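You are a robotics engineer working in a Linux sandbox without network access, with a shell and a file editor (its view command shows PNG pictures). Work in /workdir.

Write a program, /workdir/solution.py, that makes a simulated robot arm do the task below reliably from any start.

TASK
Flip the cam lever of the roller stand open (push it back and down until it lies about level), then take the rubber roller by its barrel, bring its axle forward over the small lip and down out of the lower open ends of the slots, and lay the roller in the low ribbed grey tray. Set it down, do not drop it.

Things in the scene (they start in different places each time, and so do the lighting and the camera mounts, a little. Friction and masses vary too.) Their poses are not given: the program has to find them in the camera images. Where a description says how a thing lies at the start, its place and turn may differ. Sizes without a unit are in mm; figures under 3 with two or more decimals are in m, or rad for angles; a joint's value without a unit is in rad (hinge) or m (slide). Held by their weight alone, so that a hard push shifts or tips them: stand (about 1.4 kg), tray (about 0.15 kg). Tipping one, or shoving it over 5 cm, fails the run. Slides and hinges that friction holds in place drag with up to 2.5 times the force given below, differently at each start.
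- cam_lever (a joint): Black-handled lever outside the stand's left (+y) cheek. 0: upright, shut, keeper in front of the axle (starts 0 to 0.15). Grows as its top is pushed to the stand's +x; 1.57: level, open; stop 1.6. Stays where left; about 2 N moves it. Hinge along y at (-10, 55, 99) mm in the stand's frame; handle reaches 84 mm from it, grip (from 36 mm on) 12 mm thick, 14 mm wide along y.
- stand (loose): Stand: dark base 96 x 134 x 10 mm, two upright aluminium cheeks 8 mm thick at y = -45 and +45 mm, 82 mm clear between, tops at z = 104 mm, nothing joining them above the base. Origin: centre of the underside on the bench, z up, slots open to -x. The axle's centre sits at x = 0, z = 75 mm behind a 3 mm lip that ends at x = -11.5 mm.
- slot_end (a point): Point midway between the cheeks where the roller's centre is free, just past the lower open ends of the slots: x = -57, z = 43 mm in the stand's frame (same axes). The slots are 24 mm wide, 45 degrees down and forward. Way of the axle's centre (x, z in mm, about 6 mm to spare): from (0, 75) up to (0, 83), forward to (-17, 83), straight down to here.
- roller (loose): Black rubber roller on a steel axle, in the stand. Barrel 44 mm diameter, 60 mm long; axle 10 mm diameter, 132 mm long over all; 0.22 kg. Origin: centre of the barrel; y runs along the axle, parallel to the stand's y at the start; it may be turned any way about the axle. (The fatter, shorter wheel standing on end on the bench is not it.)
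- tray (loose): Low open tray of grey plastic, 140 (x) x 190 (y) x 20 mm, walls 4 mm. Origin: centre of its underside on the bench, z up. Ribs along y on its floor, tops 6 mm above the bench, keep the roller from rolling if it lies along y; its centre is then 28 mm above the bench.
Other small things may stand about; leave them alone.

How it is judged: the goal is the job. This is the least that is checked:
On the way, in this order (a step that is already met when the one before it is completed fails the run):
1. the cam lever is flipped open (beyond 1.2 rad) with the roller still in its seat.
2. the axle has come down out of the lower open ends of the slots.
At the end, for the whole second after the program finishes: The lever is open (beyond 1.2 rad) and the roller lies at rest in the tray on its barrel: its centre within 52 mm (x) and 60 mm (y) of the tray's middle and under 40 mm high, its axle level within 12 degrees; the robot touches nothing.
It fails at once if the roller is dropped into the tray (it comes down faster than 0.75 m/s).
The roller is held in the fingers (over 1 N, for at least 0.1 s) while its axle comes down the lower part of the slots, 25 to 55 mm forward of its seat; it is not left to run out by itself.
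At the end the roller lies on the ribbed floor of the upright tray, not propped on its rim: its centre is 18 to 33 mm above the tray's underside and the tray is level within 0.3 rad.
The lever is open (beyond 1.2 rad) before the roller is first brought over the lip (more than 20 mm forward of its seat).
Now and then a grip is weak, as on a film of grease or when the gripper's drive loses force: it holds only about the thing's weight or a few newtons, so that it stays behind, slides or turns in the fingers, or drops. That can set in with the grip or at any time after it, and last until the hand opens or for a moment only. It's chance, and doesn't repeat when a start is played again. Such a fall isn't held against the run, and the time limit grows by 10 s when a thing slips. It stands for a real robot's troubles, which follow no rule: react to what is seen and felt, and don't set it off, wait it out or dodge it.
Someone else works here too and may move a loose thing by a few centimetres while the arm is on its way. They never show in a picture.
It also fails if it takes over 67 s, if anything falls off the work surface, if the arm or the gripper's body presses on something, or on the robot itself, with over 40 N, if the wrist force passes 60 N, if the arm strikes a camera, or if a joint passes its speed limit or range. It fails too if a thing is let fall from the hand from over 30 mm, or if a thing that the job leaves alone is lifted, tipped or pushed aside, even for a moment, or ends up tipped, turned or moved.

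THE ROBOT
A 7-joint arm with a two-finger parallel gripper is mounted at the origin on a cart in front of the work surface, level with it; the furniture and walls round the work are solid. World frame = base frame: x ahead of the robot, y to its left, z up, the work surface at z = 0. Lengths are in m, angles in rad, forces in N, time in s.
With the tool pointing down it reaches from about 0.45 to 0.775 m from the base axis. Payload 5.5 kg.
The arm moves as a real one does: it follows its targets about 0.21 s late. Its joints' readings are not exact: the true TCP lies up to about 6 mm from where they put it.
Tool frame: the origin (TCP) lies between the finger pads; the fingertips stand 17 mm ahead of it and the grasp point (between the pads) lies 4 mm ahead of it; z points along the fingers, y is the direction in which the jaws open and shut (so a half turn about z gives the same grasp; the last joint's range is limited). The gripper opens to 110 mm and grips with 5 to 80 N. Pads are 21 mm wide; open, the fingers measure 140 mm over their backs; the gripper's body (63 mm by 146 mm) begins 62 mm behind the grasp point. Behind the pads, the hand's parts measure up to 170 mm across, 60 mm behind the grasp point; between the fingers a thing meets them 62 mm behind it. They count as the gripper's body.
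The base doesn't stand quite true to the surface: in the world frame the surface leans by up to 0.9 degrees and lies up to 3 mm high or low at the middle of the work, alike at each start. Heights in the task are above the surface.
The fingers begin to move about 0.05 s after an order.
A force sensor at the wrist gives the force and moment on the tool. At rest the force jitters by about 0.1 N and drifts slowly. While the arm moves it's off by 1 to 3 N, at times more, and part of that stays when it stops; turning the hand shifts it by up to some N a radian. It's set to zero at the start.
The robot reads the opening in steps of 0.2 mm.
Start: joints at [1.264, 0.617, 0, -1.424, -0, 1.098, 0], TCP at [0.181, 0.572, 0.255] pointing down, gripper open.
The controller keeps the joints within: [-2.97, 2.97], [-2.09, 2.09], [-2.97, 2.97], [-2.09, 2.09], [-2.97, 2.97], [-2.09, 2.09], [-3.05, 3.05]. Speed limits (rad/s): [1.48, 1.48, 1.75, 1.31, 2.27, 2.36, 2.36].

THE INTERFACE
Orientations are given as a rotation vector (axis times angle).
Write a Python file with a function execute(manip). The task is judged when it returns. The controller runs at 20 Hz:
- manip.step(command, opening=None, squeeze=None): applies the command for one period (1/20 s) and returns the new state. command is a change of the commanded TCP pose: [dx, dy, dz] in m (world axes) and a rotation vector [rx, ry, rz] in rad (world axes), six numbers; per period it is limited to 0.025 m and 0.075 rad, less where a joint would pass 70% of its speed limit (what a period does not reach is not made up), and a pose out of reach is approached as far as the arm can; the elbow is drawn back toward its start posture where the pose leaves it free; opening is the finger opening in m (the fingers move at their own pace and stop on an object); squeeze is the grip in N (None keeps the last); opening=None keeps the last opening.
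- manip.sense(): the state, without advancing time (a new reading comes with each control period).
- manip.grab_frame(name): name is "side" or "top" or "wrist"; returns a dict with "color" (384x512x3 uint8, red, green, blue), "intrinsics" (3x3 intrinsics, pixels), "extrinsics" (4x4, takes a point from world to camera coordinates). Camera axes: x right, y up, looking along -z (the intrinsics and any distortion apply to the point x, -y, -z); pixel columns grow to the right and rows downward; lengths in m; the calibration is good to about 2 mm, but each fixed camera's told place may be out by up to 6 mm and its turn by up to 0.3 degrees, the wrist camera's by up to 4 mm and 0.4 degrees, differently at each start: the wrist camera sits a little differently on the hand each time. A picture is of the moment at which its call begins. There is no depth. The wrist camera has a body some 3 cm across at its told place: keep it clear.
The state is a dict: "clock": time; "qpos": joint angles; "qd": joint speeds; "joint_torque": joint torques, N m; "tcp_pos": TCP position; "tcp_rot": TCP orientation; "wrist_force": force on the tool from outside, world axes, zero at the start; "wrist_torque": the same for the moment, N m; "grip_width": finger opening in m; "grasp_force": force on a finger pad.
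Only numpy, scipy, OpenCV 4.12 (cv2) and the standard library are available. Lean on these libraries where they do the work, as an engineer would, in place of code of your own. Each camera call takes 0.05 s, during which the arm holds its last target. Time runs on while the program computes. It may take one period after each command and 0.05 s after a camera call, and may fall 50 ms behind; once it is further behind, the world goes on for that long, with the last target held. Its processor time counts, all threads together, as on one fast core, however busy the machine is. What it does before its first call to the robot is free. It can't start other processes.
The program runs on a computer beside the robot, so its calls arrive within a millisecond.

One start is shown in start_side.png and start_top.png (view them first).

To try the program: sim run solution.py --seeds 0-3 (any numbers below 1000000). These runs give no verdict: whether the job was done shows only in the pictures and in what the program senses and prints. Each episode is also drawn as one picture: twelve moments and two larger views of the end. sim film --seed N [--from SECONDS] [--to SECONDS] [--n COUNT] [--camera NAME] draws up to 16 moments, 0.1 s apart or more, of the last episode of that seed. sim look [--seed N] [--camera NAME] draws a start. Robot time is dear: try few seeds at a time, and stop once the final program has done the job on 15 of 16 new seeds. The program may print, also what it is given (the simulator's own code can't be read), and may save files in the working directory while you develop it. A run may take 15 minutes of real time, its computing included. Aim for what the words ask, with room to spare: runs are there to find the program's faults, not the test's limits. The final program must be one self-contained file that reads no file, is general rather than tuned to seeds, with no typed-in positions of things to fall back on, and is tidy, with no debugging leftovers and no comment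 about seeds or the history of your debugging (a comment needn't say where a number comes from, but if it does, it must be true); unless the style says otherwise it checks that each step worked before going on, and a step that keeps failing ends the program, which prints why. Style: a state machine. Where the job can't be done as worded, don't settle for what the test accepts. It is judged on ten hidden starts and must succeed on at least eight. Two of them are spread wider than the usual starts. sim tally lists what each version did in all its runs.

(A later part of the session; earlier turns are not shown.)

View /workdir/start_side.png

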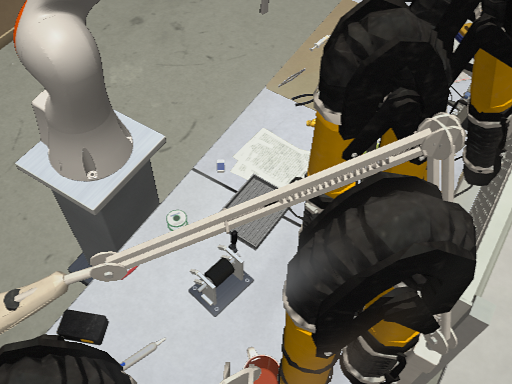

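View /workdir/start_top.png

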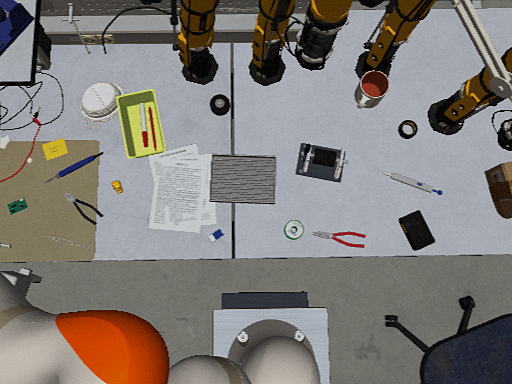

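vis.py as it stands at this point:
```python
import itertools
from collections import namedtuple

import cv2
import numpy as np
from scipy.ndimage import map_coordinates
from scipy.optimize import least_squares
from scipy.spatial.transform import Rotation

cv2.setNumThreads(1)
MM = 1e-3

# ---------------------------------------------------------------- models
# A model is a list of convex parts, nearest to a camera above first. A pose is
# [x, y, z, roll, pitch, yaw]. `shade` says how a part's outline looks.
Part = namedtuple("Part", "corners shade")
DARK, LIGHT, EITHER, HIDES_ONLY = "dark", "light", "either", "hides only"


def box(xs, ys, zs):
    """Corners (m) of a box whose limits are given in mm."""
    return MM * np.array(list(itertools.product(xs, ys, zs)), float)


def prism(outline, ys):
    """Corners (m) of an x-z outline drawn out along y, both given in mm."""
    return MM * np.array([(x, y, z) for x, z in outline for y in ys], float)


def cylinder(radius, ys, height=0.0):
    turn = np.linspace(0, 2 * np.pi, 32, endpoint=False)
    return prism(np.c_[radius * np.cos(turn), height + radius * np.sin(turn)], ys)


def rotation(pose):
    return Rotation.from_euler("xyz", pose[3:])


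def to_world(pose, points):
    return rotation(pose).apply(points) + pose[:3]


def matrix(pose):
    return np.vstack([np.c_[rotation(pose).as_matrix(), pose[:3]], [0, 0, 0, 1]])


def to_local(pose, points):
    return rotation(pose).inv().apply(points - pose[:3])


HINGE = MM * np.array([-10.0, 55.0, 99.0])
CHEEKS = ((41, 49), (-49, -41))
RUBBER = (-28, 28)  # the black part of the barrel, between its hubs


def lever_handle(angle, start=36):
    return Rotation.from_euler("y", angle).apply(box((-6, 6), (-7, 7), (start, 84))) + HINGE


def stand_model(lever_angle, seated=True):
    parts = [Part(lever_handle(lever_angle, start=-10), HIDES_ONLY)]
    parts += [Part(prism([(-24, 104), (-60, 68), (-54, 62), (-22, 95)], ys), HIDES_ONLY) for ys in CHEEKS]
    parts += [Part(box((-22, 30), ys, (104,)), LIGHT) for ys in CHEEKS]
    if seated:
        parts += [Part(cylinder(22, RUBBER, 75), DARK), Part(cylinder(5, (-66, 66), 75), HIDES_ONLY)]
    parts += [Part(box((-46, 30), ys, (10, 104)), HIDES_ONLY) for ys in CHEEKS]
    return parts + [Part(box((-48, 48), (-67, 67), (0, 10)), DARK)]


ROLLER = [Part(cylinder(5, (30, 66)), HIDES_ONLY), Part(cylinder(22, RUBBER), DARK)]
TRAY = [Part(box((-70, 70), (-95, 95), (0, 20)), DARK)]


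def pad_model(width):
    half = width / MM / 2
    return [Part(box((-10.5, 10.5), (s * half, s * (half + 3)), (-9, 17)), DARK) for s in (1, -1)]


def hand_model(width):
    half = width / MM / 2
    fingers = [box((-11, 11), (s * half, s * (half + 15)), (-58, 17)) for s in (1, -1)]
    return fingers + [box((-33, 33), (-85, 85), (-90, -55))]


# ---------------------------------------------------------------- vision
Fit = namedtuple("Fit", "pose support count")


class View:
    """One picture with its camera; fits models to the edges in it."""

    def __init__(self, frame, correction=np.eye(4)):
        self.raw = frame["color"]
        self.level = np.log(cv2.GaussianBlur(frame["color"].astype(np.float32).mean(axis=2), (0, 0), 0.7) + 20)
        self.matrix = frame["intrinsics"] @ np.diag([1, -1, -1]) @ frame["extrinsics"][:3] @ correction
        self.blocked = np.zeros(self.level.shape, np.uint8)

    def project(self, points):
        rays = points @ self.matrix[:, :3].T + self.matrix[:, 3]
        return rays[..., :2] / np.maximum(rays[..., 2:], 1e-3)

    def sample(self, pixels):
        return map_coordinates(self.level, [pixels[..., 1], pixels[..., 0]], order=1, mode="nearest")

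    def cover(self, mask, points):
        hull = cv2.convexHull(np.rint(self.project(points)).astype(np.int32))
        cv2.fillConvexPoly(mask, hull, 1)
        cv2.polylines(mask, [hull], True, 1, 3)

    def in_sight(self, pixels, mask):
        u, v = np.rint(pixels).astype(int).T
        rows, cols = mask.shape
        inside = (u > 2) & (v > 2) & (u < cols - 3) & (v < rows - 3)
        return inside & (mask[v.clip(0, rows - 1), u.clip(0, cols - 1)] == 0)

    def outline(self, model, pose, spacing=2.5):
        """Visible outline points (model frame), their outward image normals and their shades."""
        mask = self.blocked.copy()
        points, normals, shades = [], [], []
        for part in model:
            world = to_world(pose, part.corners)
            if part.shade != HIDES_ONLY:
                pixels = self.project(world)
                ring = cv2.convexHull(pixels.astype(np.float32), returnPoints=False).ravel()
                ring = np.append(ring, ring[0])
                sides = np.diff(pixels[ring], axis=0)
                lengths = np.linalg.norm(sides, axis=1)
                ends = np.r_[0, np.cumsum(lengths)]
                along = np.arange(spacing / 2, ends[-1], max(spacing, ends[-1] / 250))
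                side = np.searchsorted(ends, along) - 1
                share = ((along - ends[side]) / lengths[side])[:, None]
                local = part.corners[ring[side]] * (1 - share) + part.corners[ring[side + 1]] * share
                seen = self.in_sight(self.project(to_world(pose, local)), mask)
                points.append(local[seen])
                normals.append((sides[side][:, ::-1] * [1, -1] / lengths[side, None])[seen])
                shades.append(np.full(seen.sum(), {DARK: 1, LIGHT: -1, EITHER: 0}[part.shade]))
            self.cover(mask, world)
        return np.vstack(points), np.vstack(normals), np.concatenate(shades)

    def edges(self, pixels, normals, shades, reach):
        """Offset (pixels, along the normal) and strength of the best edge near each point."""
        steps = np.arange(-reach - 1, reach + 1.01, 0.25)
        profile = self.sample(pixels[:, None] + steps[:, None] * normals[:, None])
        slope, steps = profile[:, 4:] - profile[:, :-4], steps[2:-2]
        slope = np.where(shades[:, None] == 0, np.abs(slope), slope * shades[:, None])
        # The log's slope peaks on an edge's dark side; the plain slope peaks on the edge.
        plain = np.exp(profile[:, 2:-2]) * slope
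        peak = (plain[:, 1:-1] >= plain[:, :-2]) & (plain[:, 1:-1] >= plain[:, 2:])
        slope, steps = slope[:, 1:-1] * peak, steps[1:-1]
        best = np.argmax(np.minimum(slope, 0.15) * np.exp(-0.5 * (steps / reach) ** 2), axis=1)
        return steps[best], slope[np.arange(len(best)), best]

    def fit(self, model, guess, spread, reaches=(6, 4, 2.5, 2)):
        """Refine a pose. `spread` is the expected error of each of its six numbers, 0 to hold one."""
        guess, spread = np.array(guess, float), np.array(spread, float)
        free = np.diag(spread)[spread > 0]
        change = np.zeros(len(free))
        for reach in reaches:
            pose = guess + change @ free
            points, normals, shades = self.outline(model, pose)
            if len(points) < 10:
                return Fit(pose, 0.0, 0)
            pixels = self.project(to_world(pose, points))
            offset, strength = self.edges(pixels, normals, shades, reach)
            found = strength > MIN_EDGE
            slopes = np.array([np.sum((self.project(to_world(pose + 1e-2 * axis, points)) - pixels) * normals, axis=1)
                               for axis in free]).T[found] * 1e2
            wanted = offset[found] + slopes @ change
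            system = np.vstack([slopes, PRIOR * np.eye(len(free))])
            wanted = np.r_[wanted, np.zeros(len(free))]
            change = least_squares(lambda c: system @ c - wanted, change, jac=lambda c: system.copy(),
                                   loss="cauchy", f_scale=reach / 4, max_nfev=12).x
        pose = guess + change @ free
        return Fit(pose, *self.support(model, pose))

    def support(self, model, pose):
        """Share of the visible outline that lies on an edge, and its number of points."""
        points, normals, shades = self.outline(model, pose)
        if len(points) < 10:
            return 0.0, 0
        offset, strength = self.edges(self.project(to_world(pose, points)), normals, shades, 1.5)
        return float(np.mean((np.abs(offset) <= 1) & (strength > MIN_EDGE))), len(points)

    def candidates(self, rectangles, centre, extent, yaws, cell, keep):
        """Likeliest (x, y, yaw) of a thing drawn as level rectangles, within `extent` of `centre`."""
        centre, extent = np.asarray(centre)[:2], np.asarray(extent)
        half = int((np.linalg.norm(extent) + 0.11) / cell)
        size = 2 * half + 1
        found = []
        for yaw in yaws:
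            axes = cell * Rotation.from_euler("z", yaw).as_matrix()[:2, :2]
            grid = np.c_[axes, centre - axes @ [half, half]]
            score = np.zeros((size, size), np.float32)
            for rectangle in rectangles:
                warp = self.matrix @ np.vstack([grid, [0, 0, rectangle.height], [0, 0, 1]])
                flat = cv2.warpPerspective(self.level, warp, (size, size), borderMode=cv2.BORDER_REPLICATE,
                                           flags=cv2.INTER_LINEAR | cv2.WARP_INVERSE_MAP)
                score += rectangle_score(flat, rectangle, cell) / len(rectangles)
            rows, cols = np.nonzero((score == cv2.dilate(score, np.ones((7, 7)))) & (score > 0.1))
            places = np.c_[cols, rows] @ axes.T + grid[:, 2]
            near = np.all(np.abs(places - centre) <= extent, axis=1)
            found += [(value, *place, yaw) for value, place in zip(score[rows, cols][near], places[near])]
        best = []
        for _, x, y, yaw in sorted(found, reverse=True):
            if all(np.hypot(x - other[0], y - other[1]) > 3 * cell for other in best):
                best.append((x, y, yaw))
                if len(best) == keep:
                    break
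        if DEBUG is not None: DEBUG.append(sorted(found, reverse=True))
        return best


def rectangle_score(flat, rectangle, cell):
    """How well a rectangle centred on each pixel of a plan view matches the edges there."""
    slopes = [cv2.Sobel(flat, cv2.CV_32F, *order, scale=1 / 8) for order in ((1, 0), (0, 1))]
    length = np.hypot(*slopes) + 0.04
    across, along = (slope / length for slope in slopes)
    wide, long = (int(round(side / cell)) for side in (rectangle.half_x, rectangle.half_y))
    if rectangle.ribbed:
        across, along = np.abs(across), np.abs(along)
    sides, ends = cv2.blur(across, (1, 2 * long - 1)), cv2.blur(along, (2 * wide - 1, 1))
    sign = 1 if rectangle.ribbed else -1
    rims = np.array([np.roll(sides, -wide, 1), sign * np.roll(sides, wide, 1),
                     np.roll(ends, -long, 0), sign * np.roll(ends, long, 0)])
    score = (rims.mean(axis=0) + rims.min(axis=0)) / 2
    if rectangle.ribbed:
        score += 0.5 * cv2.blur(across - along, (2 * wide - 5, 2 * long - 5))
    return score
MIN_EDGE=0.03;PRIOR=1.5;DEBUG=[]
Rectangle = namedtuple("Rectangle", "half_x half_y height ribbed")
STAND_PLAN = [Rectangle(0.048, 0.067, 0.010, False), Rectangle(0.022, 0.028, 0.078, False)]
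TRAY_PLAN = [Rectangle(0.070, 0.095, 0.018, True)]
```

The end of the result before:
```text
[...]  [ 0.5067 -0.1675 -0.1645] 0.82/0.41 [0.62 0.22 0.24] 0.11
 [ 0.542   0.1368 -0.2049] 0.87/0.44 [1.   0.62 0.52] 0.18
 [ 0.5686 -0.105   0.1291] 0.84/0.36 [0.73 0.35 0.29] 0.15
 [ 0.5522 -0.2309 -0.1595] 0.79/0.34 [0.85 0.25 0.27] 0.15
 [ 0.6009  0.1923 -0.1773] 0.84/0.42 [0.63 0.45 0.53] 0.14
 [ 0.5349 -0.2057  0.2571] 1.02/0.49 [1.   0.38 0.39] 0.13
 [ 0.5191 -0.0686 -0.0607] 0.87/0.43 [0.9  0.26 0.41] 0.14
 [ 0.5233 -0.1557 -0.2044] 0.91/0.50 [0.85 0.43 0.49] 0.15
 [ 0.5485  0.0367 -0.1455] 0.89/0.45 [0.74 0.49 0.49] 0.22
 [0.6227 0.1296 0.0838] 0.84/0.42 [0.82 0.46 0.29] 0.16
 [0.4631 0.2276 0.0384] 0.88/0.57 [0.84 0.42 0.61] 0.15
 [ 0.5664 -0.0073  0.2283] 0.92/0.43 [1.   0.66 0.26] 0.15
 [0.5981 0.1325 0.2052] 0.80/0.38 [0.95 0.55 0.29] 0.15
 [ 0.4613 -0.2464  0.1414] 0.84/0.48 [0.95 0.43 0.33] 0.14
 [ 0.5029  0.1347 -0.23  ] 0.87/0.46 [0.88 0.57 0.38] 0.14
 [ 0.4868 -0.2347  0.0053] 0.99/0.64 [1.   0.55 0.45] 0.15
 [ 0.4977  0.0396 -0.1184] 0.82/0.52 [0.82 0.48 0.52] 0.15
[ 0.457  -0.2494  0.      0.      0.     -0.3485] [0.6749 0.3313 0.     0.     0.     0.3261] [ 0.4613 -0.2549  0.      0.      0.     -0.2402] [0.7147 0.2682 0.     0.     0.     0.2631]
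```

```bash
cd /workdir; cat > solution.py <<'E'
"""Open the roller stand's cam lever, take the roller out down the slots and lay it in the tray.

The top camera finds the stand and the tray roughly; the wrist camera, calibrated on the finger
pads, measures each thing again just before it is touched. The job is the state machine `Job`.
A pose is [x, y, z, roll, pitch, yaw] in m and rad; the shapes of things are written in mm.
"""
import itertools
from collections import Counter, namedtuple

import cv2
import numpy as np
from scipy.ndimage import map_coordinates
from scipy.optimize import least_squares
from scipy.spatial.transform import Rotation

cv2.setNumThreads(1)
MM = 1e-3


# ---------------------------------------------------------------------------------- poses

def rotation(pose):
    return Rotation.from_euler("xyz", pose[3:])


def make_pose(place, turn):
    return np.r_[place, turn.as_euler("xyz")]


def matrix(pose):
    return np.vstack([np.c_[rotation(pose).as_matrix(), pose[:3]], [0, 0, 0, 1]])


def to_world(pose, points):
    return rotation(pose).apply(points) + pose[:3]


def to_local(pose, points):
    return rotation(pose).inv().apply(points - pose[:3])


def compose(pose, inner):
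    return make_pose(to_world(pose, inner[:3]), rotation(pose) * rotation(inner))


def relative(pose, other):
    return make_pose(to_local(pose, other[:3]), rotation(pose).inv() * rotation(other))


def upright(pose, offset=(0, 0, 0)):
    """The level pose that has `pose`'s yaw and lies `offset` (mm, along its level axes) from it."""
    level = np.r_[pose[:3], 0, 0, pose[5]]
    return np.r_[to_world(level, MM * np.array(offset, float)), level[3:]]


def nearest_half_turn(yaw, wanted):
    return wanted + (yaw - wanted + np.pi / 2) % np.pi - np.pi / 2


# --------------------------------------------------------------------------------- shapes
# A model is a list of convex parts, each of which hides those after it from a camera above.
# `shade` is +1 for a part darker than its background, -1 for a lighter one, 0 for either.

Part = namedtuple("Part", "corners shade")
DARK, LIGHT, EITHER, HIDES_ONLY = 1, -1, 0, None
Rectangle = namedtuple("Rectangle", "half_x half_y height ribbed")


def box(xs, ys, zs):
    return MM * np.array(list(itertools.product(xs, ys, zs)), float)


def prism(outline, ys):
    return MM * np.array([(x, y, z) for x, z in outline for y in ys], float)


def cylinder(radius, ys, height=0.0):
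    turn = np.linspace(0, 2 * np.pi, 32, endpoint=False)
    return prism(np.c_[radius * np.cos(turn), height + radius * np.sin(turn)], ys)


HINGE = np.array([-10.0, 55.0, 99.0])
CHEEKS = ((41, 49), (-49, -41))
RUBBER = (-28, 28)  # the black part of the barrel, between its hubs
BARREL_RADIUS = 22
SEAT_HEIGHT = 75
TRAY_REST_HEIGHT = 28
TIP_DEPTH = 13  # of the fingertips below the grasp point
FINGER_THICKNESS = 15


def lever_handle(angle, start):
    return Rotation.from_euler("y", angle).apply(box((-6, 6), (-7, 7), (start, 84))) + MM * HINGE


def stand_model(lever_angle, seated=True):
    guide = [(-24, 104), (-60, 68), (-54, 62), (-22, 95)]
    parts = [Part(lever_handle(lever_angle, -10), HIDES_ONLY)]
    parts += [Part(prism(guide, ys), HIDES_ONLY) for ys in CHEEKS]
    parts += [Part(box((-22, 30), ys, (104,)), LIGHT) for ys in CHEEKS]
    if seated:
        parts += [Part(cylinder(BARREL_RADIUS, RUBBER, SEAT_HEIGHT), DARK),
                  Part(cylinder(5, (-66, 66), SEAT_HEIGHT), HIDES_ONLY)]
    parts += [Part(box((-46, 30), ys, (10, 104)), HIDES_ONLY) for ys in CHEEKS]
    return parts + [Part(box((-48, 48), (-67, 67), (0, 10)), DARK)]


ROLLER = [Part(cylinder(5, (34, 66)), EITHER), Part(cylinder(BARREL_RADIUS, RUBBER), DARK),
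          Part(cylinder(5, (-66, -34)), EITHER)]
TRAY = [Part(box((-70, 70), (-95, 95), (0, 20)), DARK)]
STAND_PLAN = [Rectangle(0.048, 0.067, 0.010, False), Rectangle(0.022, 0.028, 0.078, False)]
TRAY_PLAN = [Rectangle(0.070, 0.095, 0.018, True)]
ROLLER_PLAN = [Rectangle(0.022, 0.028, 0.026, False)]

# The hand's frame: origin at the grasp point, x along the jaws' travel, z up the fingers,
# the wrist camera on the +y side. A roller that is held squarely has the hand's pose.
HAND_IN_TOOL = make_pose([0, 0, 0.004], Rotation.from_matrix([[0, -1, 0], [-1, 0, 0], [0, 0, -1]]))


def pad_model(width):
    half = width / MM / 2
    return [Part(box((side * half, side * (half + 3)), (-10.5, 10.5), (-TIP_DEPTH, TIP_DEPTH)), DARK)
            for side in (1, -1)]


def hand_shapes(width):
    half = width / MM / 2
    fingers = [box((side * half, side * (half + FINGER_THICKNESS)), (-11, 11), (-TIP_DEPTH, 62))
               for side in (1, -1)]
    return fingers + [box((-85, 85), (-33, 33), (59, 90))]


# --------------------------------------------------------------------------------- vision

Fit = namedtuple("Fit", "pose support")
NO_FIT = Fit(None, 0.0)
MIN_EDGE = 0.03  # step in log brightness per pixel
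MIN_POINTS = 20
PRIOR_WEIGHT = 1.5  # pixels that one expected error of the guess counts for


class View:
    """One picture with its camera; finds models by the edges in it."""

    def __init__(self, frame, correction=np.eye(4)):
        grey = cv2.cvtColor(frame["color"], cv2.COLOR_RGB2GRAY).astype(np.float32)
        self.level = np.log(cv2.GaussianBlur(grey, (0, 0), 0.7) + 20)
        self.camera = frame["intrinsics"] @ np.diag([1, -1, -1]) @ frame["extrinsics"][:3] @ correction
        self.hidden = np.zeros(grey.shape, np.uint8)

    def project(self, points):
        rays = points @ self.camera[:, :3].T + self.camera[:, 3]
        return rays[..., :2] / np.maximum(rays[..., 2:], 1e-3)

    def sample(self, pixels):
        return map_coordinates(self.level, [pixels[..., 1], pixels[..., 0]], order=1, mode="nearest")

    def cover(self, mask, points):
        hull = cv2.convexHull(np.rint(self.project(points)).astype(np.int32))
        cv2.fillConvexPoly(mask, hull, 1)
        cv2.polylines(mask, [hull], True, 1, 3)

    def in_sight(self, pixels, mask):
        u, v = np.rint(pixels).astype(int).T
        rows, cols = mask.shape
        inside = (u > 2) & (v > 2) & (u < cols - 3) & (v < rows - 3)
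        return inside & (mask[v.clip(0, rows - 1), u.clip(0, cols - 1)] == 0)

    def outline(self, model, pose, spacing=2.5):
        """Visible outline points (model frame), their outward image normals and their shades."""
        mask = self.hidden.copy()
        points, normals, shades = [], [], []
        for part in model:
            world = to_world(pose, part.corners)
            if part.shade is not HIDES_ONLY:
                pixels = self.project(world)
                ring = cv2.convexHull(pixels.astype(np.float32), returnPoints=False).ravel()
                ring = np.append(ring, ring[0])
                sides = np.diff(pixels[ring], axis=0)
                lengths = np.linalg.norm(sides, axis=1)
                ends = np.r_[0, np.cumsum(lengths)]
                along = np.arange(spacing / 2, ends[-1], max(spacing, ends[-1] / 250))
                side = np.searchsorted(ends, along) - 1
                share = ((along - ends[side]) / lengths[side])[:, None]
                local = part.corners[ring[side]] * (1 - share) + part.corners[ring[side + 1]] * share
                seen = self.in_sight(self.project(to_world(pose, local)), mask)
                points.append(local[seen])
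                normals.append((sides[side][:, ::-1] * [1, -1] / lengths[side, None])[seen])
                shades.append(np.full(seen.sum(), part.shade))
            self.cover(mask, world)
        return np.vstack(points), np.vstack(normals), np.concatenate(shades)

    def edges(self, pixels, normals, shades, reach):
        """Offset (pixels, along the normal) and strength of the best edge near each point."""
        steps = np.arange(-reach - 1, reach + 1.01, 0.25)
        profile = self.sample(pixels[:, None] + steps[:, None] * normals[:, None])
        slope, steps = profile[:, 4:] - profile[:, :-4], steps[2:-2]
        slope = np.where(shades[:, None] == EITHER, np.abs(slope), slope * shades[:, None])
        # The slope of the log peaks on an edge's dark side; the plain slope peaks on the edge.
        plain = np.exp(profile[:, 2:-2]) * slope
        peak = (plain[:, 1:-1] >= plain[:, :-2]) & (plain[:, 1:-1] >= plain[:, 2:])
        slope, steps = slope[:, 1:-1] * peak, steps[1:-1]
        best = np.argmax(np.minimum(slope, 0.15) * np.exp(-0.5 * (steps / reach) ** 2), axis=1)
        return steps[best], slope[np.arange(len(best)), best]

    def support(self, model, pose):
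        """Share of the model's visible outline that lies on an edge."""
        points, normals, shades = self.outline(model, pose)
        if len(points) < MIN_POINTS:
            return 0.0
        offset, strength = self.edges(self.project(to_world(pose, points)), normals, shades, 1.5)
        return float(np.mean((np.abs(offset) <= 1) & (strength > MIN_EDGE)))

    def fit(self, model, guess, spread, reaches=(8, 5, 3, 2)):
        """Refine a pose. `spread` is the expected error of each of its numbers, 0 to hold one."""
        guess, spread = np.array(guess, float), np.array(spread, float)
        free = np.diag(spread)[spread > 0]
        change = np.zeros(len(free))
        for reach in reaches:
            pose = guess + change @ free
            points, normals, shades = self.outline(model, pose)
            if len(points) < MIN_POINTS:
                return NO_FIT
            pixels = self.project(to_world(pose, points))
            offset, strength = self.edges(pixels, normals, shades, reach)
            found = strength > MIN_EDGE
            nudged = np.array([self.project(to_world(pose + 0.01 * axis, points)) for axis in free])
            slopes = np.sum((nudged - pixels) * normals, axis=2).T[found] / 0.01
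            system = np.vstack([slopes, PRIOR_WEIGHT * np.eye(len(free))])
            wanted = np.r_[offset[found] + slopes @ change, np.zeros(len(free))]
            change = least_squares(lambda c: system @ c - wanted, change, jac=lambda c: system.copy(),
                                   loss="cauchy", f_scale=reach / 4, max_nfev=12).x
        pose = guess + change @ free
        return Fit(pose, self.support(model, pose))

    def search(self, plan, centre, extent, yaws, keep, cell=0.004):
        """Likeliest level poses, best first, of a thing drawn as rectangles, near `centre`."""
        half = int((np.linalg.norm(extent) + 0.11) / cell)
        size = 2 * half + 1
        found = []
        for yaw in yaws:
            axes = cell * Rotation.from_euler("z", yaw).as_matrix()[:2, :2]
            grid = np.c_[axes, centre[:2] - axes @ [half, half]]
            score = np.zeros((size, size), np.float32)
            for rectangle in plan:
                warp = self.camera @ np.vstack([grid, [0, 0, centre[2] + rectangle.height], [0, 0, 1]])
                flat = cv2.warpPerspective(self.level, warp, (size, size), borderMode=cv2.BORDER_REPLICATE,
                                           flags=cv2.INTER_LINEAR | cv2.WARP_INVERSE_MAP)
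                score += rectangle_score(flat, rectangle, cell) / len(plan)
            rows, cols = np.nonzero((score == cv2.dilate(score, np.ones((7, 7)))) & (score > 0.1))
            places = np.c_[cols, rows] @ axes.T + grid[:, 2]
            near = np.all(np.abs(places - centre[:2]) <= extent, axis=1)
            found += [(value, *place, yaw) for value, place in zip(score[rows, cols][near], places[near])]
        best = []
        for value, x, y, yaw in sorted(found, reverse=True):
            if all(np.hypot(x - pose[0], y - pose[1]) > 3 * cell for pose, _ in best):
                best.append(Fit(np.array([x, y, centre[2], 0, 0, yaw]), value))
                if len(best) == keep:
                    break
        return best

    def lever_angle(self, stand):
        """The angle at which the black handle matches the picture best."""
        def match(angle):
            handle = lever_handle(angle, 40)
            inside = np.linspace(handle[::2].mean(axis=0), handle[1::2].mean(axis=0), 12)[1:-1]
            darkness = -self.sample(self.project(to_world(stand, inside))).mean()
            return darkness + self.support([Part(handle, DARK)], stand)
        return max(np.arange(0, 1.61, 0.04), key=match)


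def rectangle_score(flat, rectangle, cell):
    """How well a rectangle centred on each pixel of a plan view matches the edges there."""
    slopes = [cv2.Sobel(flat, cv2.CV_32F, *order, scale=1 / 8) for order in ((1, 0), (0, 1))]
    length = np.hypot(*slopes) + 0.04
    across, along = (slope / length for slope in slopes)
    wide, long = (int(round(side / cell)) for side in (rectangle.half_x, rectangle.half_y))
    if rectangle.ribbed:
        across, along = np.abs(across), np.abs(along)
    sides, ends = cv2.blur(across, (1, 2 * long - 1)), cv2.blur(along, (2 * wide - 1, 1))
    sign = 1 if rectangle.ribbed else -1
    rims = np.array([np.roll(sides, -wide, 1), sign * np.roll(sides, wide, 1),
                     np.roll(ends, -long, 0), sign * np.roll(ends, long, 0)])
    score = (rims.mean(axis=0) + rims.min(axis=0)) / 2
    if rectangle.ribbed:
        score += 0.5 * cv2.blur(across - along, (2 * wide - 5, 2 * long - 5))
    return score


def best_fit(fits):
    return max(fits, key=lambda fit: fit.support, default=NO_FIT)


# ---------------------------------------------------------------------------------- robot

PERIOD = 0.05
FAST, CARRY, NEAR, SLOW, TOUCH = 0.30, 0.15, 0.08, 0.035, 0.012  # speeds, m/s
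TURN_RADIUS = 0.25  # m of path that one radian of turn counts for
RAMP_TIME = 0.3
SQUEEZE = 40
WIDE_OPEN, GRASP_OPEN, RELEASE_OPEN = 0.110, 0.070, 0.060
HELD_WIDTH = (0.039, 0.048)


class Setback(Exception):
    """A step did not work out."""


class Blocked(Setback):
    """The hand met more force than the move allows."""


class Lost(Setback):
    """The roller is no longer between the fingers."""


class Robot:
    """Guarded moves of the hand's frame, the fingers and the cameras."""

    def __init__(self, manip):
        self.manip = manip
        self.state = manip.sense()
        self.target = self.pose
        self.holding = False
        self.camera_error = np.eye(4)

    @property
    def pose(self):
        tool = make_pose(self.state["tcp_pos"], Rotation.from_rotvec(self.state["tcp_rot"]))
        return compose(tool, HAND_IN_TOOL)

    @property
    def force(self):
        return np.array(self.state["wrist_force"])

    @property
    def width(self):
        return self.state["grip_width"]

    def step(self, target=None, **fingers):
        target = self.target if target is None else target
        old, new = (to_world(pose, [0, 0, HAND_IN_TOOL[2]]) for pose in (self.target, target))
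        turn = (rotation(target) * rotation(self.target).inv()).as_rotvec()
        self.state = self.manip.step(np.r_[new - old, turn], **fingers)
        self.target = target

    def wait(self, seconds):
        for _ in range(round(seconds / PERIOD)):
            self.step()

    def halt(self):
        """Take the target back to where the hand is, since the arm follows it late."""
        here = self.pose
        count = int(np.abs((here - self.target) / ([0.01] * 3 + [0.03] * 3)).max()) + 1
        for target in np.linspace(self.target, here, count + 1)[1:]:
            self.step(target)
        self.wait(0.3)

    def move(self, waypoints, speed, max_force=12.0):
        """Pass through the waypoints and come to rest; raises Blocked or Lost on the way."""
        rest_force = self.force

        def guarded_step(target=None):
            self.step(target)
            if self.holding and self.width < HELD_WIDTH[0]:
                self.halt()
                raise Lost("the fingers have closed on nothing")
            load = np.linalg.norm(self.force - rest_force)
            if load > max_force:
                self.halt()
                raise Blocked(f"the hand met {load:.0f} N")

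        for _ in range(3):
            for target in trajectory(np.vstack([self.target, waypoints]), speed):
                guarded_step(target)
            for _ in range(16):
                guarded_step()
                miss = np.abs((self.pose - self.target) * ([1] * 3 + [TURN_RADIUS] * 3)).max()
                if miss < 0.0003:
                    break
            if miss < 0.002:
                return
            # The controller drops what a joint's speed limit cuts off: go on from the true place.
            waypoints, self.target = self.target, self.pose
        raise Blocked("the pose is out of reach")

    def set_fingers(self, opening, wait=0.0):
        self.holding = False
        self.step(opening=opening)
        self.wait(wait)

    def ease_fingers(self, opening):
        for width in np.linspace(self.width, opening, 9)[1:]:
            self.step(opening=width)

    def grip(self):
        """Close gently on the barrel and tell whether the grip feels right."""
        self.step(squeeze=SQUEEZE)
        self.ease_fingers(HELD_WIDTH[0])
        self.step(opening=0.0)
        self.wait(0.3)
        self.holding = HELD_WIDTH[0] < self.width < HELD_WIDTH[1]
        return self.holding and self.state["grasp_force"] > SQUEEZE / 2

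    def release(self):
        self.holding = False
        self.ease_fingers(RELEASE_OPEN)
        self.wait(0.2)

    def touch_down(self, depth):
        """Sink slowly by up to `depth` (m) and tell whether something took the load."""
        self.wait(0.1)
        rest_force = self.force[2]
        for _ in range(int(depth / (TOUCH * PERIOD))):
            self.step(self.target - [0, 0, TOUCH * PERIOD, 0, 0, 0])
            if self.force[2] - rest_force > 1.5:
                self.halt()
                return True
        self.wait(0.3)
        return self.force[2] - rest_force > 1.0

    def top_view(self):
        return View(self.manip.grab_frame("top"))

    def wrist_view(self):
        """A calibrated wrist picture with the hand masked out."""
        self.state = self.manip.sense()
        hand = matrix(self.pose)
        view = View(self.manip.grab_frame("wrist"), hand @ self.camera_error @ np.linalg.inv(hand))
        for shape in hand_shapes(self.width):
            view.cover(view.hidden, to_world(self.pose, shape))
        return view

    def calibrate_wrist_camera(self):
        """Measure the camera's mounting error from where it sees the open finger pads."""
        self.state = self.manip.sense()
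        view = View(self.manip.grab_frame("wrist"), matrix(self.pose))
        fit = view.fit(pad_model(self.width), np.zeros(6), [0.004] * 3 + [0, 0, 0.005], (14, 9, 5, 3, 2))
        if fit.support < 0.6 or np.linalg.norm(fit.pose[:3]) > 0.009:
            raise Setback("the wrist camera does not see the finger pads")
        self.camera_error = matrix(fit.pose)


def trajectory(poses, speed):
    """Poses one period apart along a polyline, with a ramp in speed at each end."""
    legs = np.diff(poses, axis=0)
    lengths = np.maximum(np.linalg.norm(legs[:, :3], axis=1), TURN_RADIUS * np.linalg.norm(legs[:, 3:], axis=1))
    ends = np.r_[0, np.cumsum(lengths + 1e-9)]
    rates = np.convolve(np.ones(int(ends[-1] / (speed * PERIOD)) + 1), np.ones(round(RAMP_TIME / PERIOD)))
    along = ends[-1] * np.cumsum(rates) / rates.sum()
    return np.column_stack([np.interp(along, ends, column) for column in poses.T])


# ------------------------------------------------------------------------------------ job

WORK_CENTRE, WORK_EXTENT = np.array([0.6, 0.0, 0.0]), (0.25, 0.45)  # all that the arm can reach
BENCH_SPREAD = [0.01, 0.01, 0.005, 0.01, 0.01, 0.1]
FLAT_SPREAD = [0.01, 0.01, 0, 0, 0, 0.1]
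TOP_REACHES = (2.5, 2, 1.5)
MIN_SUPPORT = 0.55
MAX_SETBACKS = 4  # of any one state

# Places of the hand in the stand's frame, mm.
STAND_LOOKOUT = (-20, 20, 230)
ABOVE_SEAT = 128
GRASP_SINK = 2  # of the grasp point below the barrel's centre
# The way of the roller's centre in the stand's frame, mm.
LIFTED, OVER_LIP, SLOT_END, CLEAR_OF_SLOTS = (0, 0, 83), (-17, 0, 83), (-57, 0, 43), (-85, 0, 43)
LEVER_OPEN, LEVER_PUSHED = 1.35, 1.54
CARRY_HEIGHT = 0.135
TRAY_LOOKOUT = 110
TRAY_GROOVE = 7  # x of a groove between two ribs


def lever_push_point(angle):
    """Place of the shut hand (stand frame, mm) whose leading lower edge holds the lever at `angle`."""
    radius = np.interp(angle, (0, 1.0), (74, 66))
    contact = HINGE + Rotation.from_euler("y", angle).apply([-6, 0, radius])
    return contact + [-FINGER_THICKNESS, 3, TIP_DEPTH]


class Job:
    """Each state is a method that returns the next state, or raises a Setback."""

    def __init__(self, manip):
        self.robot = Robot(manip)
        self.park = self.robot.pose
        self.stand = self.tray = self.roller = None
        self.lever = 0.0
        self.held = np.zeros(6)  # the roller's pose in the hand
        self.after_setback = {
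            self.survey: self.survey,
            self.view_stand: self.resurvey,
            self.resurvey: self.resurvey,
            self.flip_lever: self.view_stand,
            self.grasp_in_seat: self.let_go_in_seat,
            self.lift_from_seat: self.let_go_in_seat,
            self.let_go_in_seat: self.view_stand,
            self.descend_slots: self.free_from_slots,
            self.free_from_slots: self.free_from_slots,
            self.carry: self.put_down,
            self.put_down: self.find_roller,
            self.lay_in_tray: self.put_down,
            self.find_roller: self.find_roller,
            self.pick_up: self.put_down,
        }

    def run(self):
        state, setbacks = self.survey, Counter()
        while state:
            print(f"{self.robot.state['clock']:5.1f} s  {state.__name__}")
            try:
                state = state()
            except Setback as setback:
                print(f"         did not work: {setback}")
                setbacks[state] += 1
                if setbacks[state] >= MAX_SETBACKS:
                    print(f"Giving up: {state.__name__} keeps failing ({setback}).")
                    return
                state = self.after_setback[state]
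        print("Done: the lever is open and the roller lies in the tray.")

    # ---- measurements

    def spot_stand(self, view):
        model = stand_model(self.lever)
        guesses = view.search(STAND_PLAN, WORK_CENTRE, WORK_EXTENT, np.arange(-1.2, 1.21, 0.1), keep=6)
        fit = best_fit(view.fit(model, guess.pose, FLAT_SPREAD, TOP_REACHES) for guess in guesses)
        if fit.support < MIN_SUPPORT:
            raise Setback("the top camera does not show the stand")
        self.stand = fit.pose

    def spot_tray(self, view):
        guess = best_fit(view.search(TRAY_PLAN, WORK_CENTRE, WORK_EXTENT, np.arange(-1.52, 1.6, 0.08), keep=1))
        if guess.support < MIN_SUPPORT:
            raise Setback("the top camera does not show the tray")
        self.tray = view.fit(TRAY, guess.pose, FLAT_SPREAD, TOP_REACHES).pose

    def measure(self, view, name, model, plan, last):
        """A thing's pose in a wrist picture, looked for all round `last` if it is not there."""
        fit = view.fit(model, upright(last), BENCH_SPREAD)
        if fit.support < 0.75:
            guesses = view.search(plan, last[:3], (0.09, 0.09), last[5] + np.arange(-0.4, 0.41, 0.08), keep=4)
            fit = best_fit([fit] + [view.fit(model, guess.pose, BENCH_SPREAD) for guess in guesses])
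        if fit.support < MIN_SUPPORT:
            raise Setback(f"the wrist camera does not show the {name}")
        return fit.pose

    def stand_has_moved(self, view):
        last, self.stand = self.stand, self.measure(view, "stand", stand_model(self.lever), STAND_PLAN, self.stand)
        return np.linalg.norm(self.stand[:2] - last[:2]) > 0.008

    def measure_hold(self, view=None):
        """Measure the roller in the hand; returns how far (mm) the axle has shifted at a cheek."""
        view, hand = view or self.robot.wrist_view(), self.robot.pose
        spread = [0.002, 0.005, 0.008, 0.15, 0, 0.02]
        fit = view.fit(ROLLER, compose(hand, self.held), spread)
        if fit.support < 0.7:
            guesses = [self.held + [0, 0, -sag, tilt, 0, 0] for sag in (0, 0.01) for tilt in (-0.3, 0, 0.3)]
            fit = best_fit([fit] + [view.fit(ROLLER, compose(hand, guess), spread) for guess in guesses])
        if fit.support < 0.4:
            raise Lost("the roller is not seen in the hand")
        last, self.held = self.held, relative(hand, fit.pose)
        return (abs(self.held[2] - last[2]) + 0.045 * abs(self.held[3] - last[3])) / MM

    def hand_for(self, roller):
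        """The hand's pose that puts the held roller level at the pose `roller`."""
        hand = np.r_[0, 0, 0, np.clip(-self.held[3], -0.4, 0.4), 0, roller[5]]
        hand[:3] = roller[:3] - rotation(hand).apply(self.held[:3])
        return hand

    def along_slots(self, point):
        """The hand's pose that puts a roller gripped in its seat at `point` of the stand."""
        return upright(self.stand, np.subtract(point, (0, 0, GRASP_SINK)))

    def rise(self, height, speed=CARRY):
        pose = upright(self.robot.target)
        if pose[2] < height - 0.005:
            self.robot.move(np.r_[pose[:2], height, pose[3:]], speed, max_force=25)

    def in_tray(self, roller):
        x, y, z = to_local(self.tray, roller[:3])
        skew = nearest_half_turn(roller[5] - self.tray[5], 0)
        reach_x, reach_y = 0.066 * np.abs([np.sin(skew), np.cos(skew)])
        return abs(x) + max(reach_x, 0.022) < 0.066 and abs(y) + reach_y < 0.091 and z < 0.036

    # ---- states: the lever

    def survey(self):
        self.robot.calibrate_wrist_camera()
        view = self.robot.top_view()
        self.spot_stand(view)
        self.spot_tray(view)
        return self.view_stand

    def resurvey(self):
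        self.rise(self.park[2])
        self.robot.move(self.park, FAST)
        self.spot_stand(self.robot.top_view())
        return self.view_stand

    def view_stand(self):
        self.rise(self.stand[2] + 0.21, FAST)
        self.robot.set_fingers(WIDE_OPEN)
        for _ in range(3):
            self.robot.move(upright(self.stand, STAND_LOOKOUT), FAST)
            view = self.robot.wrist_view()
            self.stand_has_moved(view)
            if np.linalg.norm(upright(self.stand, STAND_LOOKOUT)[:3] - self.robot.pose[:3]) < 0.02:
                self.lever = view.lever_angle(self.stand)
                return self.grasp_in_seat if self.lever > LEVER_OPEN else self.flip_lever
        raise Setback("the stand does not keep still")

    def flip_lever(self):
        arc = [lever_push_point(angle) for angle in np.linspace(self.lever - 0.25, LEVER_PUSHED, 20)]
        self.robot.set_fingers(0.0)
        self.robot.move([upright(self.stand, (*arc[0][:2], STAND_LOOKOUT[2])), upright(self.stand, arc[0])], CARRY)
        if self.stand_has_moved(self.robot.wrist_view()):
            raise Setback("the stand has been moved")
        self.robot.move([upright(self.stand, point) for point in arc], 0.05, max_force=14)
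        self.lever = LEVER_PUSHED
        return self.view_stand

    # ---- states: out of the stand

    def grasp_in_seat(self):
        self.robot.set_fingers(GRASP_OPEN)
        self.robot.move([upright(self.stand, (0, 0, 170)), upright(self.stand, (0, 0, ABOVE_SEAT))], CARRY)
        view = self.robot.wrist_view()
        if self.stand_has_moved(view):
            raise Setback("the stand has been moved")
        self.lever = view.lever_angle(self.stand)
        if self.lever < LEVER_OPEN:
            raise Setback("the lever is not open")
        self.robot.move([upright(self.stand, (0, 0, 115)), self.along_slots((0, 0, SEAT_HEIGHT))], NEAR)
        if not self.robot.grip():
            raise Setback("the grip is weak or has missed")
        self.held = np.array([0, 0, MM * GRASP_SINK, 0, 0, 0])
        self.measure_hold()
        return self.lift_from_seat

    def lift_from_seat(self):
        self.robot.move(self.along_slots(LIFTED), SLOW)
        if self.measure_hold() > 3:
            raise Setback("the roller has stayed behind")
        return self.descend_slots

    def let_go_in_seat(self):
        if self.robot.holding:
            self.robot.holding = False
            self.robot.touch_down(self.robot.target[2] - self.along_slots((0, 0, SEAT_HEIGHT))[2])
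        self.robot.release()
        return self.view_stand

    def descend_slots(self):
        self.robot.move([self.along_slots(point) for point in (OVER_LIP, SLOT_END)], SLOW)
        self.robot.move(self.along_slots(CLEAR_OF_SLOTS), SLOW)
        if self.measure_hold() > 4:
            print("         the roller has slid in the fingers")
            return self.put_down
        return self.carry

    def free_from_slots(self):
        if self.robot.width < HELD_WIDTH[0]:
            return self.put_down
        return self.descend_slots

    # ---- states: into the tray

    def carry(self):
        self.rise(CARRY_HEIGHT, NEAR)
        start = self.robot.target
        lookout = upright(self.tray, (0, 0, TRAY_LOOKOUT))
        lookout[5] = nearest_half_turn(lookout[5], start[5])
        self.robot.move([np.r_[lookout[:2], CARRY_HEIGHT, lookout[3:]], lookout], CARRY)
        return self.lay_in_tray

    def lay_in_tray(self):
        for _ in range(3):
            view = self.robot.wrist_view()
            self.measure_hold(view)
            for part in ROLLER:
                view.cover(view.hidden, to_world(compose(self.robot.pose, self.held), part.corners))
            self.tray = self.measure(view, "tray", TRAY, TRAY_PLAN, self.tray)
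            above = upright(self.tray, (TRAY_GROOVE, 0, TRAY_REST_HEIGHT + 9))
            above[5] = nearest_half_turn(above[5], self.robot.target[5])
            hand = self.hand_for(above)
            off = np.linalg.norm(hand[:2] - self.robot.target[:2])
            if off < 0.02:
                break
            self.robot.move(hand + [0, 0, MM * (TRAY_LOOKOUT - TRAY_REST_HEIGHT - 9), 0, 0, 0], CARRY)
        else:
            raise Setback("the tray does not keep still")
        self.robot.move([hand + [0, 0, 0.03, 0, 0, 0], hand], NEAR, max_force=8)
        if not self.robot.touch_down(0.018):
            raise Setback("the tray's floor was not felt")
        self.roller = compose(self.robot.pose, self.held)
        self.robot.release()
        return self.find_roller

    # ---- states: the loose roller

    def put_down(self):
        self.roller = compose(self.robot.pose, self.held)
        if self.robot.holding and self.robot.width > HELD_WIDTH[0]:
            self.robot.touch_down(self.robot.target[2] - self.stand[2] - 0.026)
        self.robot.release()
        return self.find_roller

    def find_roller(self):
        self.rise(0.17)
        self.robot.set_fingers(WIDE_OPEN, wait=0.3)
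        view = self.robot.wrist_view()
        guesses = view.search(ROLLER_PLAN, np.r_[self.roller[:2], 0], (0.15, 0.15),
                              self.robot.target[5] + np.arange(-1.5, 1.6, 0.15), keep=5)
        fit = best_fit(view.fit(ROLLER, guess.pose + [0, 0, 0.026, 0, 0, 0], [0.01, 0.01, 0.005, 0.05, 0, 0.1])
                       for guess in guesses)
        if fit.support < MIN_SUPPORT:
            raise Setback("the roller is not in sight")
        self.roller = fit.pose
        return None if self.in_tray(self.roller) else self.pick_up

    def pick_up(self):
        raise Setback("todo")


def execute(manip):
    Job(manip).run()
E
cat > harness.py <<'E'

# ---- development harness
import pickle as _pk, os as _os
np.set_printoptions(precision=4,suppress=True,linewidth=170)
_REC={'steps':[],'frames':[],'fits':[],'marks':[]}
class _Proxy:
    def __init__(s,m): s.m=m; s.force_open=0
    def sense(s): return s.m.sense()
    def step(s,c,opening=None,squeeze=None):
        if opening is not None: s.last=opening
        opening=_inject(s,opening)
        r=s.m.step(c,opening=opening,squeeze=squeeze); _REC['steps'].append((r,np.array(c),opening)); return r
    def grab_frame(s,n):
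        st=s.m.sense(); f=s.m.grab_frame(n); _REC['frames'].append((n,f,st,_JOB[0].robot.camera_error.copy() if _JOB else None)); return f
_JOB=[]
_fit=View.fit
def _fit2(self,model,guess,spread,*a):
    r=_fit(self,model,guess,spread,*a); _REC['fits'].append((len(_REC['frames'])-1,[tuple(p) for p in model],tuple(r),self.camera,self.hidden.copy())); return r
View.fit=_fit2
def _wrap(name,show):
    f=getattr(Job,name)
    def g(self,*a,**k):
        n=len(_REC['fits'])
        try: r=f(self,*a,**k)
        finally: sup=[round(x[2][1],2) for x in _REC['fits'][n:]]; 
        if VERBOSE: print('           .',name,'f%d'%(len(_REC['frames'])-1),show(self,r),sup,'F',self.robot.force.round(1),'w %.1f'%(self.robot.width*1e3),'g %.0f'%self.robot.state['grasp_force'])
        return r
    setattr(Job,name,g)
_wrap('measure',lambda s,r:r); _wrap('measure_hold',lambda s,r:(round(float(r),1),(s.held*1e3).round(1).tolist()))
_la=View.lever_angle
def _la2(self,st):
    r=_la(self,st)
    if VERBOSE: print('           . lever',round(r,2))
    return r
View.lever_angle=_la2
def execute(manip):
    j=Job(_Proxy(manip)); _JOB.append(j)
    try: j.run()
    finally:
        print('cam',(j.robot.camera_error[:3,3]*1e3).round(1),'lever',j.lever,'final',None if j.roller is None else relative(j.tray,j.roller))
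        k=0
        while _os.path.exists(f'd/r{k}.pkl'): k+=1
        print('rec',k); _pk.dump(_REC,open(f'd/r{k}.pkl','wb'))
E
cat > dev.sh <<'E'
#!/bin/bash
# dev.sh seeds [inject.py]
cat solution.py harness.py > dev.py
echo "VERBOSE=${V:-1}" >> dev.py
if [ -n "$2" ]; then cat $2 >> dev.py; else echo "def _inject(s,o): return o" >> dev.py; fi
sim run dev.py --seeds $1
E
chmod +x dev.sh; ./dev.sh 0
```

```text
seed 0: ran (39.81 s, 0.51 s of it while the program computed)
  peaks (forces smoothed over 0.04 s; joint_speed as a share of its limit): {'wrist_N': 19.06, 'joint_speed': 0.55}
  printed:
      0.0 s  survey
      0.0 s  view_stand
               . measure f2 [ 0.6012  0.1719 -0.0011 -0.0052 -0.0187 -0.3451] [0.84] F [ 0.2 -0.  -0.4] w 110.1 g 0
               . lever 0.12
      3.2 s  flip_lever
               . measure f3 [ 0.601   0.1705 -0.0031 -0.0045 -0.017  -0.3408] [0.94] F [ 0.   0.2 -0.1] w 0.5 g 0
             did not work: the hand met 17 N
      7.9 s  view_stand
               . measure f4 [ 0.6013  0.1717 -0.0011 -0.0081 -0.0189 -0.3478] [0.83] F [0.1 0.  0.1] w 110.1 g 0
               . lever 1.48
     10.3 s  grasp_in_seat
               . measure f5 [ 0.6025  0.1716 -0.0015 -0.0066 -0.0219 -0.3459] [0.93] F [0.2 0.2 0.1] w 70.0 g 0
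               . lever 1.6
               . measure_hold f6 (33.5, [0.4, 2.8, 15.2, -451.7, -0.0, 12.2]) [0.11, 0.49, 0.11, 0.3, 0.26, 0.35, 0.26] F [-0.3  0.3  0. ] w 43.4 g 40
     14.8 s  lift_from_seat
               . measure_hold f7 (15.2, [-0.0, 2.9, 13.6, -148.3, 0.0, -9.3]) [0.36, 0.34, 0.36, 0.47, 0.39, 0.46, 0.43] F [ 0.1  0.1 -2.6] w 43.4 g 40
             did not work: the roller has stayed behind
     15.7 s  let_go_in_seat
     17.4 s  view_stand
               . measure f8 [ 0.6011  0.1716 -0.0015 -0.0066 -0.0016 -0.3462] [0.86] F [0.1 0.1 0.1] w 110.1 g 0
               . lever 1.52
     20.2 s  grasp_in_seat
               . measure f9 [ 0.6025  0.1714 -0.0015 -0.0066 -0.0029 -0.3455] [0.95] F [0.1 0.2 0.1] w 70.0 g 0
               . lever 1.52
               . measure_hold f10 (31.4, [0.2, 3.1, 14.5, -420.7, -0.0, 4.1]) [0.51, 0.46, 0.51, 0.23, 0.44, 0.44, 0.32] F [-0.   0.   0.1] w 43.4 g 40
     24.7 s  lift_from_seat
               . measure_hold f11 (2.3, [2.0, 5.2, 13.7, -453.5, -0.0, 93.7]) [0.48, 0.4, 0.48, 0.47, 0.37, 0.46, 0.47] F [-0.1  0.2 -2.5] w 43.4 g 40
     25.7 s  descend_slots
               . measure_hold f12 (33.7, [-0.2, 2.6, 2.2, 39.3, 0.0, -9.8]) [0.56, 0.79, 0.56, 0.9, 0.82, 0.71, 0.89] F [ 0.1  0.2 -2.4] w 43.4 g 40
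             the roller has slid in the fingers
     30.3 s  put_down
     32.6 s  find_roller
             did not work: the roller is not in sight
     35.0 s  find_roller
     35.4 s  pick_up
             did not work: todo
     35.4 s  put_down
     36.0 s  find_roller
     36.4 s  pick_up
             did not work: todo
     36.4 s  put_down
     37.0 s  find_roller
     37.4 s  pick_up
             did not work: todo
     37.4 s  put_down
     38.0 s  find_roller
     38.4 s  pick_up
             did not work: todo
    Giving up: pick_up keeps failing (todo).
    cam [ 0.7 -2.4  2.7] lever 1.52 final [ 0.0236  0.4094  0.0238  0.0799  0.     -0.4661]
    rec 0
seed 0 drawn, picture: /workdir/pics/film_3_0.png
1 run
```

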